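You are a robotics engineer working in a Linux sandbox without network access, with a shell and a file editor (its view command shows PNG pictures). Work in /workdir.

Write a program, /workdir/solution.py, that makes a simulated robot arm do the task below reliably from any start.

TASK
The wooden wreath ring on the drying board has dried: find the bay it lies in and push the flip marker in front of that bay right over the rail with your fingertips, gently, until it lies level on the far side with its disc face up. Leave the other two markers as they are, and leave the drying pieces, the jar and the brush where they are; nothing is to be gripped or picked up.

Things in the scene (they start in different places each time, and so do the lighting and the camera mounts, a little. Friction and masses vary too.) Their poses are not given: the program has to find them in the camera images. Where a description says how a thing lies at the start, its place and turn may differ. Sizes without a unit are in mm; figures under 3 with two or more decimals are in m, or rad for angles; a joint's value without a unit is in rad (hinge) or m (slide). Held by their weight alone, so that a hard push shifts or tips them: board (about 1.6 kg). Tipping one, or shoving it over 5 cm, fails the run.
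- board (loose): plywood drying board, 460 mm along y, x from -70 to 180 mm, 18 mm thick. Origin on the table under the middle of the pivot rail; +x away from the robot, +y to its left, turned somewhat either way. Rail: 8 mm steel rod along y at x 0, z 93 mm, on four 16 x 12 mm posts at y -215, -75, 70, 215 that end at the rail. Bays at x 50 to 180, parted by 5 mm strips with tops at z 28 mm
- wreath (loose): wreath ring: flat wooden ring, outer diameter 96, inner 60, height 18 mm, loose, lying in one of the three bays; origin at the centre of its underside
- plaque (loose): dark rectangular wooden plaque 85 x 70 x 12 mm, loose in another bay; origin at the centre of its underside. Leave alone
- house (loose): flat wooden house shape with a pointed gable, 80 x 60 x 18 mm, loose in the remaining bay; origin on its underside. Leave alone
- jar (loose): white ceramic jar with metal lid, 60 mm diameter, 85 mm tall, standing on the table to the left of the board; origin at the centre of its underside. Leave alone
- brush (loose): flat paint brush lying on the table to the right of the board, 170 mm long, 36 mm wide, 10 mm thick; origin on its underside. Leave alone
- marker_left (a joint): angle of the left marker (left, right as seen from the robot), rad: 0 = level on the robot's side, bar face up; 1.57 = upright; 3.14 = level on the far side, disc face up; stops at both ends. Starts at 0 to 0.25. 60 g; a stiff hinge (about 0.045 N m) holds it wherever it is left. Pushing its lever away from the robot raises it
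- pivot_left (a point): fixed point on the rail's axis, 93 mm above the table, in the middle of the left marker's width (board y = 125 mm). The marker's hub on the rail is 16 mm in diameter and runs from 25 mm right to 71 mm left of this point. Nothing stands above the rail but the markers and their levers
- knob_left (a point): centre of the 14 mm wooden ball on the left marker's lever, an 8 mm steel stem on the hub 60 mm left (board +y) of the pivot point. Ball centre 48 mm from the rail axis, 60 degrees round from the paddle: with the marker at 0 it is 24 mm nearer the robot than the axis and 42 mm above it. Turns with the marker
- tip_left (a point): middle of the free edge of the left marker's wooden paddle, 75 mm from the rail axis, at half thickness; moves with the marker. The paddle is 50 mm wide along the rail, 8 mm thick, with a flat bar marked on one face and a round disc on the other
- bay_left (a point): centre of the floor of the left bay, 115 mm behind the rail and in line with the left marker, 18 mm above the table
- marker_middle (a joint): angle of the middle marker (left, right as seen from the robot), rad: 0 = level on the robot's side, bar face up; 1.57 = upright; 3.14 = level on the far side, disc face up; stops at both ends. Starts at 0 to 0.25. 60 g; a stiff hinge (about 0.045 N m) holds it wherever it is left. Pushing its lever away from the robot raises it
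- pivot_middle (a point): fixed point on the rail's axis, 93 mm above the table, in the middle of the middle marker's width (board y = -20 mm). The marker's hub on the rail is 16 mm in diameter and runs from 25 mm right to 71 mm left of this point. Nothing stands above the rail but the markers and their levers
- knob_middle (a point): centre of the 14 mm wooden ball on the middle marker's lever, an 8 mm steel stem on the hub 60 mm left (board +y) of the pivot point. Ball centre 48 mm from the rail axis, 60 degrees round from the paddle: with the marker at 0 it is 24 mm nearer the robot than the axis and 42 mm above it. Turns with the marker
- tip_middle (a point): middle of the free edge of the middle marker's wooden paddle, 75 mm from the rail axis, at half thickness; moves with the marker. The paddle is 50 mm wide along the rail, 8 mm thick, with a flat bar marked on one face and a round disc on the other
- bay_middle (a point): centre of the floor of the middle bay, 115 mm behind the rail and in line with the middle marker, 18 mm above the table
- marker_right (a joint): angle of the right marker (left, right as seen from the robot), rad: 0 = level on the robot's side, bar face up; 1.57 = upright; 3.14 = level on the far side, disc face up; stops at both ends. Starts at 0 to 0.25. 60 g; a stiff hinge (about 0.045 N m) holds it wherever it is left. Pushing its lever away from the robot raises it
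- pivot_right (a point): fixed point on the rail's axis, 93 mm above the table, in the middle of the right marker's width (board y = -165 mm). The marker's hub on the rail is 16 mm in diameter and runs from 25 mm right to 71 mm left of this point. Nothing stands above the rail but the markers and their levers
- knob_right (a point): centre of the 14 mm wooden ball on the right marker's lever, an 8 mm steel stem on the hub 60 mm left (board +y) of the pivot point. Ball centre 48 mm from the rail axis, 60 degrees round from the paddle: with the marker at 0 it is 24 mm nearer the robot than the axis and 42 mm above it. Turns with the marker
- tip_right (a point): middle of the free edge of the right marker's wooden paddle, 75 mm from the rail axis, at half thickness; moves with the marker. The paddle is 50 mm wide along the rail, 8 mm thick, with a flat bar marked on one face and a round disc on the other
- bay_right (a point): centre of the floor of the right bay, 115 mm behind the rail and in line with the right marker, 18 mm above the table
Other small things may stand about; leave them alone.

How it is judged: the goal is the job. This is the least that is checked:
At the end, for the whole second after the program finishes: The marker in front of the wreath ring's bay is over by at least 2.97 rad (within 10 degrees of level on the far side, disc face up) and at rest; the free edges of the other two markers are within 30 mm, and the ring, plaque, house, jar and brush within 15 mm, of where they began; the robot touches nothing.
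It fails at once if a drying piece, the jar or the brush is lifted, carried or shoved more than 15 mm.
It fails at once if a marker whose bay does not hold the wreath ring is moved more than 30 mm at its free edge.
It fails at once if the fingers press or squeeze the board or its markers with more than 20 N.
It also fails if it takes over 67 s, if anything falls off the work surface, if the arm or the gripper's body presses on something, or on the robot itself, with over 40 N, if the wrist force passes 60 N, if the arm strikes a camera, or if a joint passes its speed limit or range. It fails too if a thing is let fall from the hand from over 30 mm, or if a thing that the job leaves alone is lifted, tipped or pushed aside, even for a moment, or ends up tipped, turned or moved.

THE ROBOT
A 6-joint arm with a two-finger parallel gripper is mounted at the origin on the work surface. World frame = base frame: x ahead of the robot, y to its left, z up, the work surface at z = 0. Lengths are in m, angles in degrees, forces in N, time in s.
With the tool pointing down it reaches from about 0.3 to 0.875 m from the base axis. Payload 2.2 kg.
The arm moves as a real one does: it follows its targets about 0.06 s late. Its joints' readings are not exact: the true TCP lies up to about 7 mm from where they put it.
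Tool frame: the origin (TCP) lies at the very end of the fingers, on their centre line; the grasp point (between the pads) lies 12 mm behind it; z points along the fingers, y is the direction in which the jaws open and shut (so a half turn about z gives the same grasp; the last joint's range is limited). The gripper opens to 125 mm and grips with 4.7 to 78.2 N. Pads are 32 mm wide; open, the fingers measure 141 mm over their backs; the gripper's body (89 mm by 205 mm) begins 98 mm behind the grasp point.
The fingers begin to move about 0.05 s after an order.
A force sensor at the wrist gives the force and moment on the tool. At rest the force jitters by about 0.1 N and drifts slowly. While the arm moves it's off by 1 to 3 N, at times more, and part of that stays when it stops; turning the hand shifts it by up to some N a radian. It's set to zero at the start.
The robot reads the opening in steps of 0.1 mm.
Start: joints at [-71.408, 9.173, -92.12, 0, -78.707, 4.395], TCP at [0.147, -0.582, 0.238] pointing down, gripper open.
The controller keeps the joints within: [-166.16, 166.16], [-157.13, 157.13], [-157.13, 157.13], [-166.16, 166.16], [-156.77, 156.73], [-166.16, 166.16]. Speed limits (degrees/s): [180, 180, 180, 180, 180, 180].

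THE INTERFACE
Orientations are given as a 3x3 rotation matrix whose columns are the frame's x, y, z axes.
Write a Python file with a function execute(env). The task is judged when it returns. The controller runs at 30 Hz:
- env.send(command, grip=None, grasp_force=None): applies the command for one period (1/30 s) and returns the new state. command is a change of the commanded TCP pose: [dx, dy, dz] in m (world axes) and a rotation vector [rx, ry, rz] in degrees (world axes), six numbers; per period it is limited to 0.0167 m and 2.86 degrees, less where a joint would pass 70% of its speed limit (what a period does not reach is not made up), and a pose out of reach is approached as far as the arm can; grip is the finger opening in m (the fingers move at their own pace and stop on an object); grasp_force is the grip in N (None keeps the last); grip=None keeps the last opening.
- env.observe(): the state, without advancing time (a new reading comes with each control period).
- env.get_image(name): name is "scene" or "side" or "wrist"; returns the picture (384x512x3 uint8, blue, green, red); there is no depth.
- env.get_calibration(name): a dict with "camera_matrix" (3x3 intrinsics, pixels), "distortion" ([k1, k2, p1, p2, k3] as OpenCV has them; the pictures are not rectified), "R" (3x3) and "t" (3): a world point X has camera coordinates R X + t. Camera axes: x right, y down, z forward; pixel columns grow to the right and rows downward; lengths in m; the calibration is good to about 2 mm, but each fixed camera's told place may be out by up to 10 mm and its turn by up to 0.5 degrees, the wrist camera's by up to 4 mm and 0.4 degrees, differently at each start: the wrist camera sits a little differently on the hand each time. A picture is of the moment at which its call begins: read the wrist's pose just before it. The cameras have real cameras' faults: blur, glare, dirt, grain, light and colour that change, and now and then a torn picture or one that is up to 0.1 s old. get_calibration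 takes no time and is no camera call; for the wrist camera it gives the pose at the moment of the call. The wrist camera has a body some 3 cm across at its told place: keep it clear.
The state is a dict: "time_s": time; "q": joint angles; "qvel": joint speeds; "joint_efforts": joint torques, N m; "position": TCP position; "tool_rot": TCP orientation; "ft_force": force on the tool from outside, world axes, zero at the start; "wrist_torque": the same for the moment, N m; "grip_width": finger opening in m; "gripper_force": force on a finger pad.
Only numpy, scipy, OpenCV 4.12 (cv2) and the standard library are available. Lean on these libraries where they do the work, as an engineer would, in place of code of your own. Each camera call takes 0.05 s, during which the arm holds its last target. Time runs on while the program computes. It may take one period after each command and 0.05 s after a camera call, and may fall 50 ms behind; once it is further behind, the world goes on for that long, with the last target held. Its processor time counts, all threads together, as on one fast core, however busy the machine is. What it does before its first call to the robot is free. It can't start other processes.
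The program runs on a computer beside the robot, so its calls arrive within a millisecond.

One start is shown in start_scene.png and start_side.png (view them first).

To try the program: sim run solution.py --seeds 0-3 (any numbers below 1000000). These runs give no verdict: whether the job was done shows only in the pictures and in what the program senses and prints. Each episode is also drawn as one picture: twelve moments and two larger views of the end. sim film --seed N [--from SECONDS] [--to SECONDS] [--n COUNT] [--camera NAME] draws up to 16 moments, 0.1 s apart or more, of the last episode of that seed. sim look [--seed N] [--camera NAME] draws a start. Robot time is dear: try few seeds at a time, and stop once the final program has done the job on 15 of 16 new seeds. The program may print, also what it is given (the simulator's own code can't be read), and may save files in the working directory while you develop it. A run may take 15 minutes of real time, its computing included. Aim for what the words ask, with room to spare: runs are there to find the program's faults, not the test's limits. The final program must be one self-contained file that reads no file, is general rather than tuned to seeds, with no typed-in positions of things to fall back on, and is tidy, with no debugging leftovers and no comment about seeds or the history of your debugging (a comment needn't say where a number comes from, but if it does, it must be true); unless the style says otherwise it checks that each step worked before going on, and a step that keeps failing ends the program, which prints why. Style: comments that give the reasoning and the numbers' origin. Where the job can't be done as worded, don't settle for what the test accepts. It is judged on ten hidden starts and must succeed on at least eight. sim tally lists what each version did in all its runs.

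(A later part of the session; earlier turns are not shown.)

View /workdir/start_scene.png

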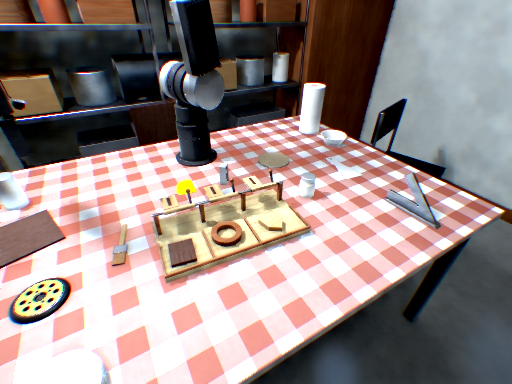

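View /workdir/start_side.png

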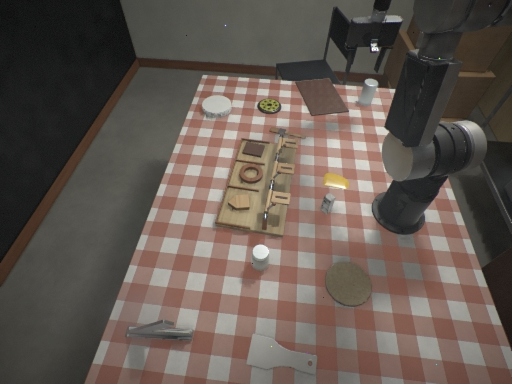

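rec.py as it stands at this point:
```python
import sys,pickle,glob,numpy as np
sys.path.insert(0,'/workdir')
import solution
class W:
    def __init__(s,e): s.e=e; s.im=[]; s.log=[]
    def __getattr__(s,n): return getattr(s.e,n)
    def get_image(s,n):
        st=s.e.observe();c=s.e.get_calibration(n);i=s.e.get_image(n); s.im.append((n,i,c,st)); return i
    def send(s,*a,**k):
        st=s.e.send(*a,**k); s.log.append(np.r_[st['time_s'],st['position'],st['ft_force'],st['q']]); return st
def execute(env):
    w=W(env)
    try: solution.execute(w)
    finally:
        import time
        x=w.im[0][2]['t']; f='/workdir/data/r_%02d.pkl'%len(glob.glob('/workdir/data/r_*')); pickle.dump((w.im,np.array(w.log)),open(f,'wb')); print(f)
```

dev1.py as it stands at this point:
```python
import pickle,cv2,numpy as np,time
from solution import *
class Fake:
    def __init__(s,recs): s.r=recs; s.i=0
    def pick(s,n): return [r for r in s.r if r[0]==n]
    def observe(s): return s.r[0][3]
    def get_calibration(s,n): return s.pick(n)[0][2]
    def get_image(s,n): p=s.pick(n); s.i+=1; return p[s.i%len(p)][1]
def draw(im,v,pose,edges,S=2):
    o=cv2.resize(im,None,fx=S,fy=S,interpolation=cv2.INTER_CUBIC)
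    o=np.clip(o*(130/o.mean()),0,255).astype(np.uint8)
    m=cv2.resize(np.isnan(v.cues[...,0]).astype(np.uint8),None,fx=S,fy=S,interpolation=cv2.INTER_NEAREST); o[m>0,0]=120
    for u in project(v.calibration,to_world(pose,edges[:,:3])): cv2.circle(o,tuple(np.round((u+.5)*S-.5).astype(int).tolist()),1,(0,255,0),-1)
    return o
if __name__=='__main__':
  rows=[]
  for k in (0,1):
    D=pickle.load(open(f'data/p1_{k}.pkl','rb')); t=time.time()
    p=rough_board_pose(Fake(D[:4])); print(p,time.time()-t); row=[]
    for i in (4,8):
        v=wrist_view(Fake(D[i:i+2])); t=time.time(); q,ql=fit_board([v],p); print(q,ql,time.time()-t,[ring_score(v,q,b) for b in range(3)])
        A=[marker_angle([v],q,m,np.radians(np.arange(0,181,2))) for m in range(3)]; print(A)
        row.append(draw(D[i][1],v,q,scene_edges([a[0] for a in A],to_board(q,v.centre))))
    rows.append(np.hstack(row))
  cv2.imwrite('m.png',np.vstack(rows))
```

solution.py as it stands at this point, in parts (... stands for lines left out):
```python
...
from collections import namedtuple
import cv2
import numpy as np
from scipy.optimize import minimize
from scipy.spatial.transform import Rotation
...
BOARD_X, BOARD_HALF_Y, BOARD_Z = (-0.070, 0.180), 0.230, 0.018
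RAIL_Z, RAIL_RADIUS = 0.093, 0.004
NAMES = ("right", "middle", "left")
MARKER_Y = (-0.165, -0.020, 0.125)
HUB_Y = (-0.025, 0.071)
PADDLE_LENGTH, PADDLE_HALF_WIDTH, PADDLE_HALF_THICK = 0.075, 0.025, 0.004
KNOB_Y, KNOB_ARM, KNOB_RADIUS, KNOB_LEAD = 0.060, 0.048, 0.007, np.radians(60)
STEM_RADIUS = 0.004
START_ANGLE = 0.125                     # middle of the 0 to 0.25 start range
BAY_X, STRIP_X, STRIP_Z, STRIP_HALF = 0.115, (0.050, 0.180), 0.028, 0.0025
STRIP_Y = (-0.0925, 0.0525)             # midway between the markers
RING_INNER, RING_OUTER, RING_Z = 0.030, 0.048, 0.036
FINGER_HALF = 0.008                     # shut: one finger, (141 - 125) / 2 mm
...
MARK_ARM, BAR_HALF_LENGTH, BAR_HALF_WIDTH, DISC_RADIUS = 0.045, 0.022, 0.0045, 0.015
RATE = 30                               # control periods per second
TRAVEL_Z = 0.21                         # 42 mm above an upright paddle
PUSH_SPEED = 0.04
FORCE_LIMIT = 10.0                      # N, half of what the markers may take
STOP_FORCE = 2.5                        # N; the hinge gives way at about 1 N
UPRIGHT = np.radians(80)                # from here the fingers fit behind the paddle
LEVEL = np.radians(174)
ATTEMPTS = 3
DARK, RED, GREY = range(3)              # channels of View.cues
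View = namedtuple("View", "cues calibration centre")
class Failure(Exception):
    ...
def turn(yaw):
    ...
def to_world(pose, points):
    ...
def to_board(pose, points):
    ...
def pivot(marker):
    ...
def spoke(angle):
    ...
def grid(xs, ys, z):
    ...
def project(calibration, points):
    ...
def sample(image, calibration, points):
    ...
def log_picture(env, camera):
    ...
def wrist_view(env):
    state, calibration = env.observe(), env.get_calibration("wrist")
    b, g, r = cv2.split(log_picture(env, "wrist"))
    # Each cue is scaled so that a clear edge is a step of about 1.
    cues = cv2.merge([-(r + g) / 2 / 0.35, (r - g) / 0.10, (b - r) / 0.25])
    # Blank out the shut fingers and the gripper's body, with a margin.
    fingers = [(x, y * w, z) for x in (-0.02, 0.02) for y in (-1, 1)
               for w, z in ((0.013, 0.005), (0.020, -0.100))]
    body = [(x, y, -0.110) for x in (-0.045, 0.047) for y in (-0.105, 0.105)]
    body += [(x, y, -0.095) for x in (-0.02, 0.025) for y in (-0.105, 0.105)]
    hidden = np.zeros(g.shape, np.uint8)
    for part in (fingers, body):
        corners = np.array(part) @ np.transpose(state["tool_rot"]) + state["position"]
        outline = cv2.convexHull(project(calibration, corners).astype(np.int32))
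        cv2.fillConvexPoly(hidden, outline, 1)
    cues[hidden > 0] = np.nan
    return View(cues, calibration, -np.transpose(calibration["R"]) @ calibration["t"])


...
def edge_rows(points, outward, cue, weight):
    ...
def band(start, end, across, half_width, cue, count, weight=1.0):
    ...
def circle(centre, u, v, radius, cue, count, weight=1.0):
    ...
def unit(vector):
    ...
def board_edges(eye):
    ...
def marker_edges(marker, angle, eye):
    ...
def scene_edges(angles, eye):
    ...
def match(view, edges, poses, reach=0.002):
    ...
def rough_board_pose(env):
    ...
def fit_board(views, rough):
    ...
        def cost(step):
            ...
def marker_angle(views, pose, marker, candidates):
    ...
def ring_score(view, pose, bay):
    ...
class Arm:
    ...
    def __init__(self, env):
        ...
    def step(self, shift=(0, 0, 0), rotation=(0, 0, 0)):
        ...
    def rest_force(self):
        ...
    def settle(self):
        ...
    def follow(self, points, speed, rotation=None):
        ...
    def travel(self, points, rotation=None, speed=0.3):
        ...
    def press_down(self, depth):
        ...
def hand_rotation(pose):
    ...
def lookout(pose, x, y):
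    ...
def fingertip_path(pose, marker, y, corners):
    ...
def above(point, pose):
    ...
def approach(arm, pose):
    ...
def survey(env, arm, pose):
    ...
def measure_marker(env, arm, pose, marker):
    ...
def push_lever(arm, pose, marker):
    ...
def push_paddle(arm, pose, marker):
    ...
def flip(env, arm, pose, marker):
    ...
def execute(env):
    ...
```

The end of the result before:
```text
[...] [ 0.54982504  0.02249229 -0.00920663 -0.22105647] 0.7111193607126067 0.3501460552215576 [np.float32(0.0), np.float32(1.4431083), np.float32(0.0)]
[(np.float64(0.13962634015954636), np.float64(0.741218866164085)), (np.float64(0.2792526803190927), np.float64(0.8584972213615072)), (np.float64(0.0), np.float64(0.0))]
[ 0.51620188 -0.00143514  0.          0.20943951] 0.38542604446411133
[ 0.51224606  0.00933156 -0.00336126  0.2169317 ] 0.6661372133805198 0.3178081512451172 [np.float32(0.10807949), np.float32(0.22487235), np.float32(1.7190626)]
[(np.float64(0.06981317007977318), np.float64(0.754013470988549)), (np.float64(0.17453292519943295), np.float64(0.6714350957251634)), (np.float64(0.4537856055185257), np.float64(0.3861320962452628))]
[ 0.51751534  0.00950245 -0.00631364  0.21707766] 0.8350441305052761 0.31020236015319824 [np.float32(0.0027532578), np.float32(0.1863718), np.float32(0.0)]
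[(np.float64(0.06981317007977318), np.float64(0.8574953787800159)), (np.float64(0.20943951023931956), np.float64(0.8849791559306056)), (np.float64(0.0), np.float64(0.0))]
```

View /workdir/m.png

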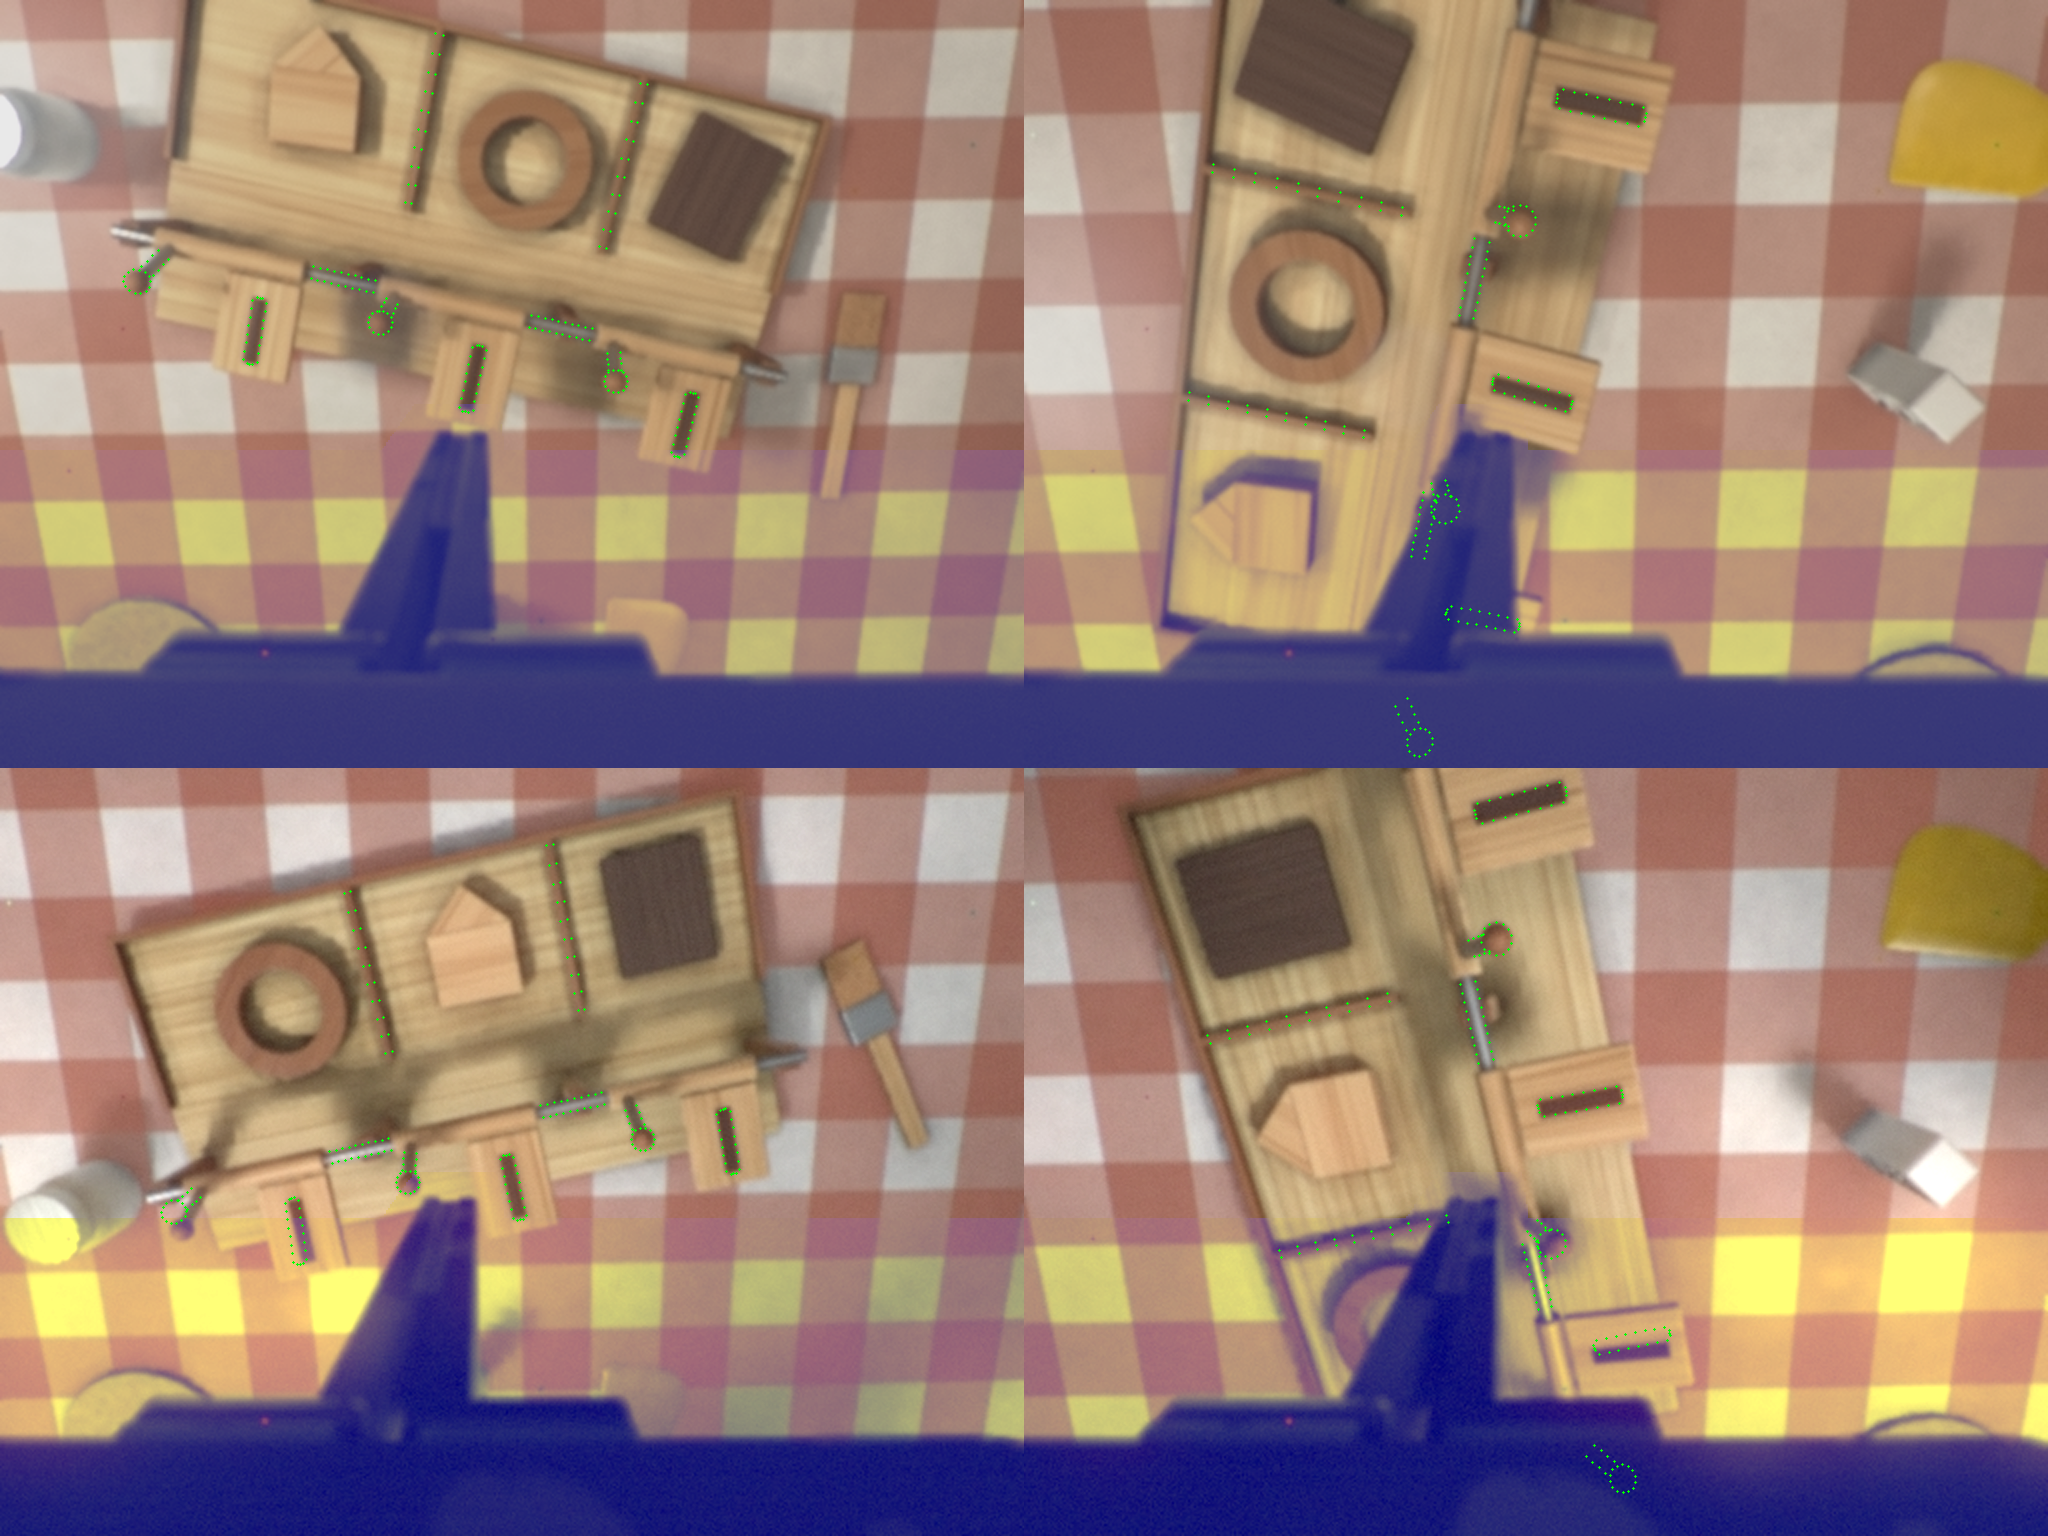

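```bash
cd /workdir; python3 - <<'E'
s=open('solution.py').read()
a=s.index("    # Blank out the shut"); b=s.index("    cues[hidden > 0]")
s=s[:a]+'''    # Blank out the shut fingers, with a margin, and the gripper's body, which
    # fills the picture from about row 315 down.
    fingers = np.array([(x, y * w, z) for x in (-0.02, 0.02) for y in (-1, 1)
                        for w, z in ((0.013, 0.005), (0.020, -0.100))])
    outline = project(calibration, fingers @ np.transpose(state["tool_rot"]) + state["position"])
    hidden = np.zeros(g.shape, np.uint8)
    cv2.fillConvexPoly(hidden, cv2.convexHull(outline.astype(np.int32)), 1)
    hidden[295:] = 1
'''+s[b:]
open('solution.py','w').write(s)
E
sim run rec.py --seeds 1-2
```

```text
seed 1: ran (18.55 s, 0.38 s of it while the program computed)
  peaks (forces smoothed over 0.04 s; joint_speed as a share of its limit): {'wrist_N': 3.41, 'joint_speed': 0.24}
  printed:
    board pose [ 0.5172  0.0091 -0.005   0.2095], fit 0.77, rings [0.08 0.28 1.83]
    the ring lies in the left bay
    marker at 180 degrees, fit 0.14
    marker at 20 degrees, fit 0.16
    marker at 170 degrees, fit 0.10
    stopped: the wrist camera could not make out the marker
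    /workdir/data/r_00.pkl
seed 2: ran (38.81 s, 0.41 s of it while the program computed)
  peaks (forces smoothed over 0.04 s; joint_speed as a share of its limit): {'wrist_N': 5.48, 'joint_speed': 0.29}
  printed:
    board pose [ 0.551   0.022  -0.0057 -0.2218], fit 0.74, rings [0.05 1.47 0.17]
    the ring lies in the middle bay
    marker at 106 degrees, fit 0.34
    stop felt at +1.0 mm from level
    marker at 172 degrees, fit 0.42
    stop felt at +1.0 mm from level
    marker at 174 degrees, fit 0.41
    done: the marker lies level on the far side
    /workdir/data/r_01.pkl
seed 1 drawn, picture: /workdir/pics/film_5_1.png
seed 2 drawn, picture: /workdir/pics/film_5_2.png
2 run
```

```bash
cd /workdir; cat > dev2.py <<'E'
from dev1 import *
import sys
def load(k):
    I,L=pickle.load(open(f'data/r_{k:02d}.pkl','rb'))
    W=[r for r in I if r[0]=='wrist']; G=[W[i:i+3] for i in range(0,len(W),3)]
    return I,L,G,[wrist_view(Fake(g)) for g in G]
if __name__=='__main__':
  rows=[]
  for k in map(int,sys.argv[1:]):
    I,L,G,V=load(k); p=rough_board_pose(Fake(I)); q,ql=fit_board(V[:3],p); m=int(np.argmax([ring_score(v,q,b) for b,v in enumerate(V[:3])])); row=[]
    for g,v in list(zip(G,V))[3:6]:
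        a=marker_angle([v],q,m,np.radians(np.arange(0,181,2))); print(k,np.degrees(a[0]),a[1]); e=to_board(q,v.centre)
        o=draw(g[0][1],v,q,np.vstack([board_edges(e),marker_edges(m,a[0],e)]),4)
        row.append(o[100:800,650:1300])
    while len(row)<3: row.append(row[0]*0)
    rows.append(np.hstack(row))
  cv2.imwrite('m.png',np.vstack(rows))
E
python3 dev2.py 0 1
```

View /workdir/m.png

View /workdir/pics/film_5_2.png

```text
0 180.0 0.13907700520528768
0 20.0 0.15726406179214567
0 170.0 0.10407193341337173
1 106.0 0.33829605205931357
1 172.0 0.41733008332225024
1 174.0 0.41108071536689295
```

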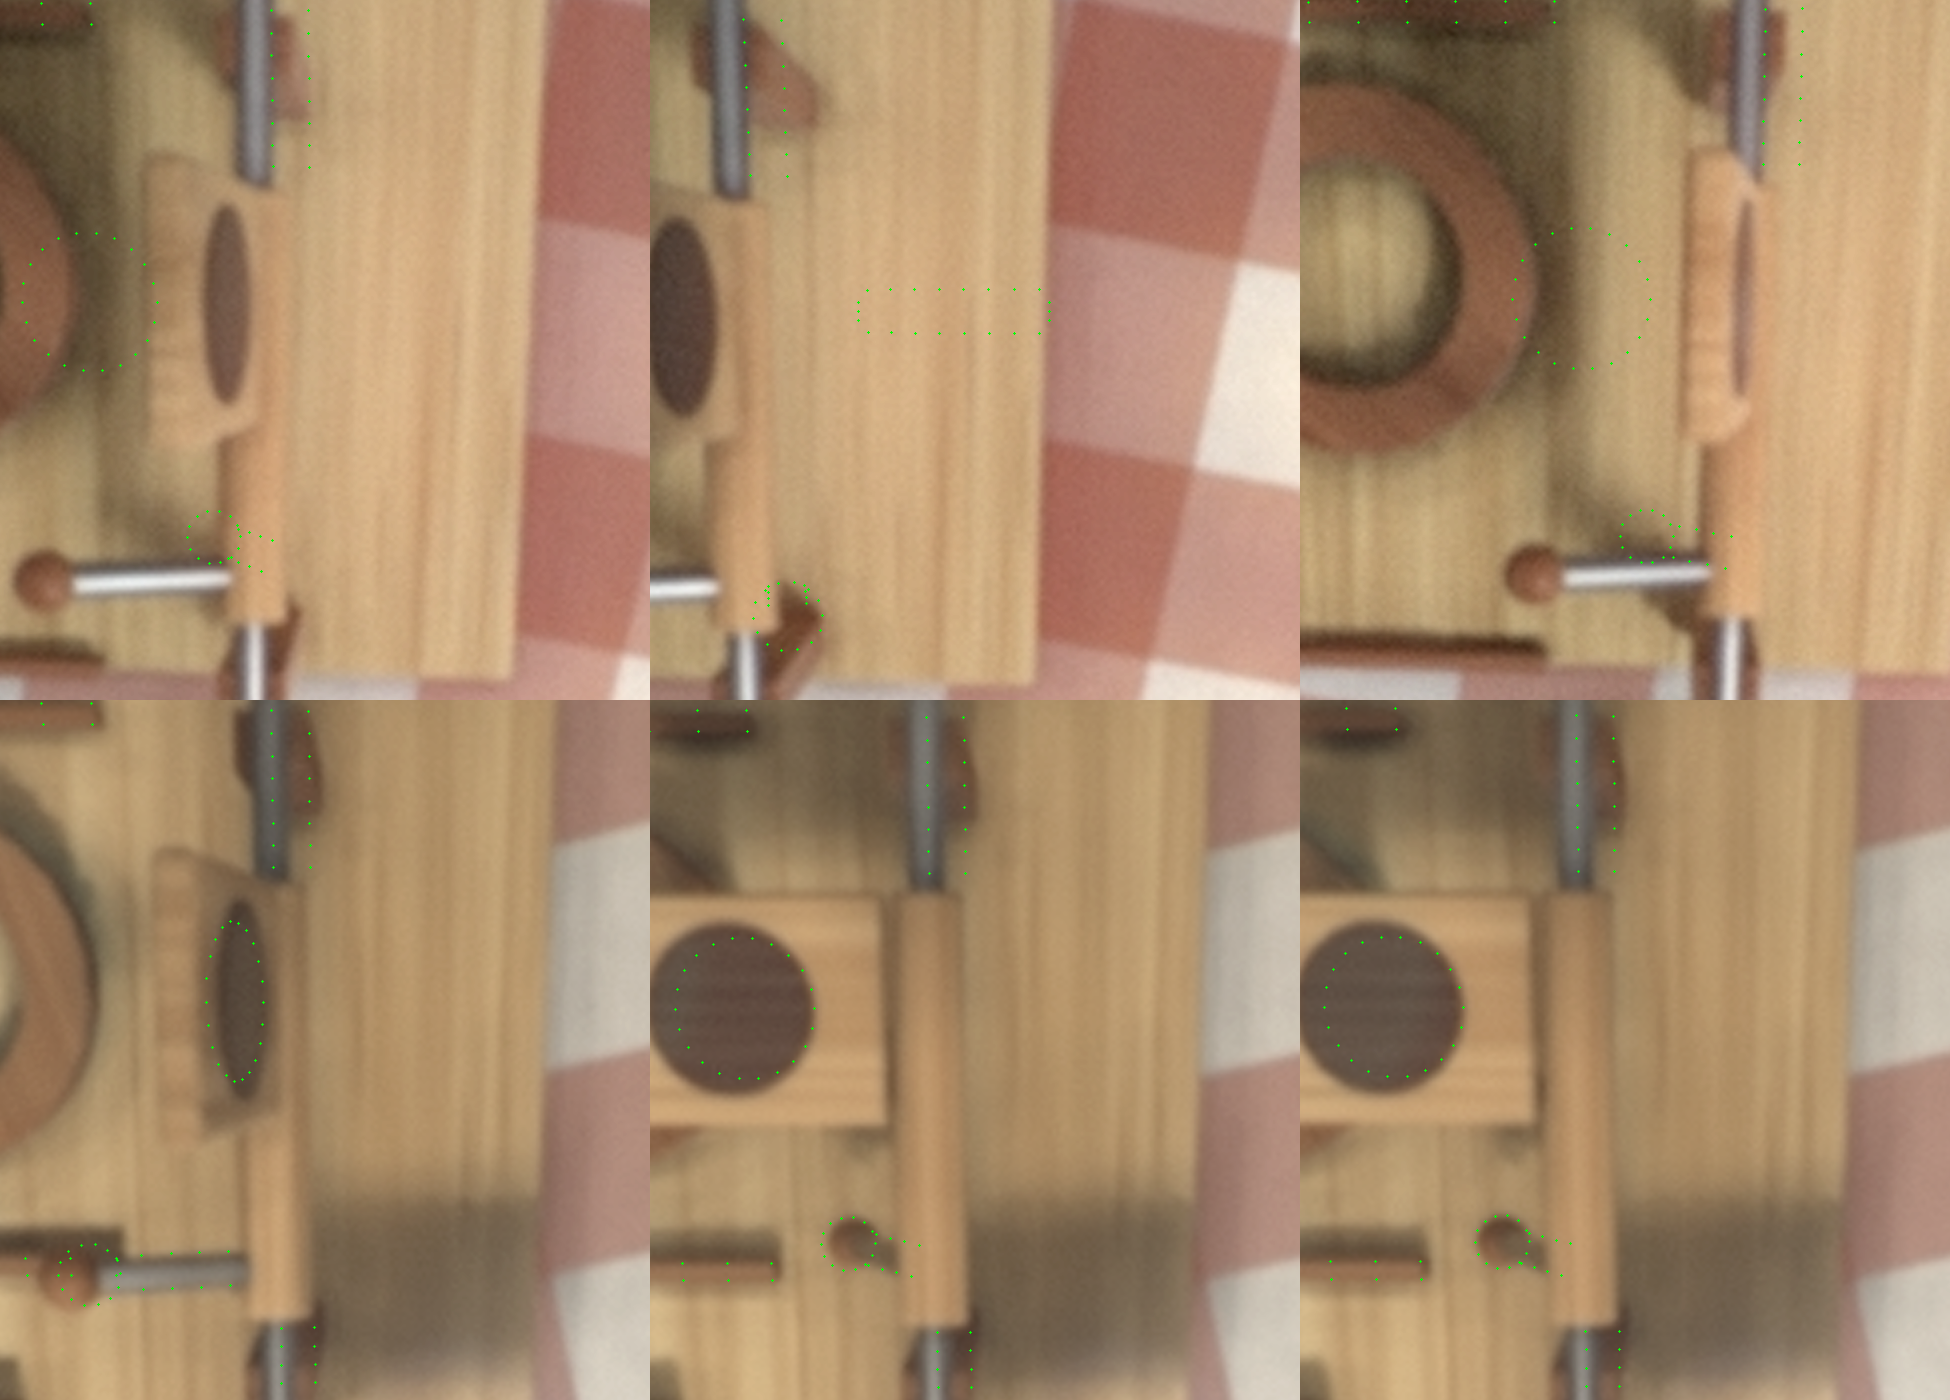

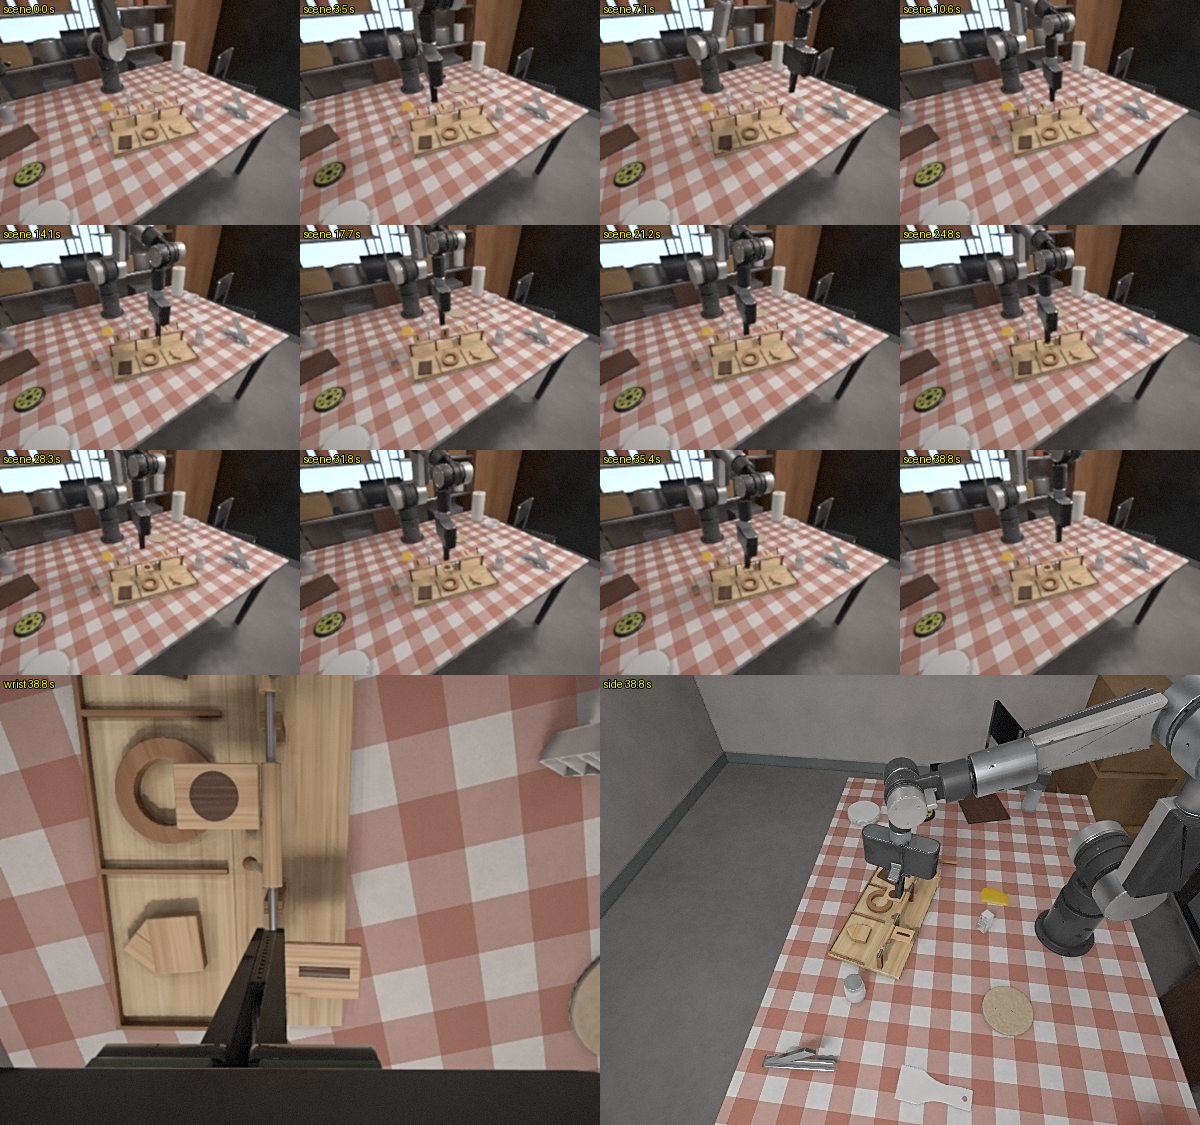

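```bash
cd /workdir; cat > dev3.py <<'E'
from dev2 import *
np.set_printoptions(precision=4,suppress=True,linewidth=160)
rows=[]
for k in map(int,sys.argv[1:]):
    I,L,G,V=load(k); p=rough_board_pose(Fake(I)); q,ql=fit_board(V[:3],p); print(k,p,q)
    for g,v in zip(G,V):
        print(fit_board([v],q), g[0][3]['q'], g[0][3]['position'])
    X=to_world(q*[1,1,0,1],grid(np.arange(.2,-.2,-.001),np.arange(.3,-.2,-.001),0))
    rr=[]
    for a,b in ((1,2),(1,3),(2,3)):
        A,B=[cv2.remap(G[i][0][1],project(V[i].calibration,X),None,1)[...,1] for i in (a,b)]
        rr.append(cv2.merge([A,B,B]))
    rows.append(np.hstack(rr))
cv2.imwrite('m.png',cv2.resize(np.vstack(rows),None,fx=1.3,fy=1.3))
E
python3 dev3.py 0 1
```

View /workdir/m.png

```text
0 [ 0.5162 -0.0014  0.      0.2094] [ 0.5172  0.0091 -0.005   0.2095]
(array([ 0.5156,  0.0095, -0.0058,  0.2138]), np.float64(0.79554270228873)) [ -2.3184   9.5839 -94.8191   0.0232 -75.6642  75.6615] [ 0.5917 -0.0698  0.2092]
(array([ 0.5171,  0.0089, -0.0058,  0.2154]), np.float64(0.7987337591545016)) [ 11.9054   5.3434 -99.304    0.0263 -75.2718  89.9198] [0.5622 0.0717 0.2108]
(array([ 0.5185,  0.0084, -0.0075,  0.2124]), np.float64(0.8003146241407497)) [ 26.4612   6.4045 -98.3449  -0.0433 -75.3079 104.4677] [0.5319 0.2131 0.2092]
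(array([ 0.5178,  0.0171, -0.0016,  0.1351]), np.float64(0.3677400120869813)) [  29.2059   -1.1005 -106.6141    0.0337  -74.5498  107.0989] [0.473  0.212  0.2045]
(array([ 0.523 ,  0.0121, -0.0057,  0.1889]), np.float64(0.48413178167964727)) [  30.3384   -6.6053 -111.7881    0.0337  -74.827   108.3865] [0.4363 0.2024 0.205 ]
(array([ 0.5246,  0.0088, -0.0081,  0.2102]), np.float64(0.3530092388697389)) [  28.0147    4.3765 -100.7995    0.0252  -74.6817  105.9344] [0.5134 0.2213 0.2065]
1 [ 0.5666  0.0233  0.     -0.2443] [ 0.551   0.022  -0.0057 -0.2218]
(array([ 0.5507,  0.0223, -0.0042, -0.2223]), np.float64(0.7278695497510415)) [ -2.4431  11.331  -92.8181   0.0175 -75.9052 101.5602] [ 0.6044 -0.0717  0.2093]
(array([ 0.5505,  0.022 , -0.0079, -0.2186]), np.float64(0.7448018057846103)) [ 10.232   16.1145 -87.1157   0.0328 -76.7641 114.2428] [0.64   0.0691 0.2098]
(array([ 0.5521,  0.0213, -0.0067, -0.2157]), np.float64(0.7880547947031392)) [ 21.0074  24.9384 -75.8157  -0.0507 -79.2052 124.9899] [0.6752 0.2097 0.2111]
(array([ 0.5562,  0.0215, -0.0093, -0.2277]), np.float64(0.45061428026643496)) [ 12.9911   6.1842 -99.1266   0.0479 -74.7313 115.6285] [0.564  0.0833 0.2041]
(array([ 0.5556,  0.0216, -0.0086, -0.2262]), np.float64(0.4481098172903607)) [ 12.9083   6.1723 -99.099   -0.0565 -74.6855 115.722 ] [0.5649 0.0819 0.2046]
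(array([ 0.5559,  0.0217, -0.01  , -0.2271]), np.float64(0.4458010481454943)) [ 12.878    6.2116 -99.0557   0.026  -74.7321 115.5858] [0.5648 0.0822 0.2045]
```

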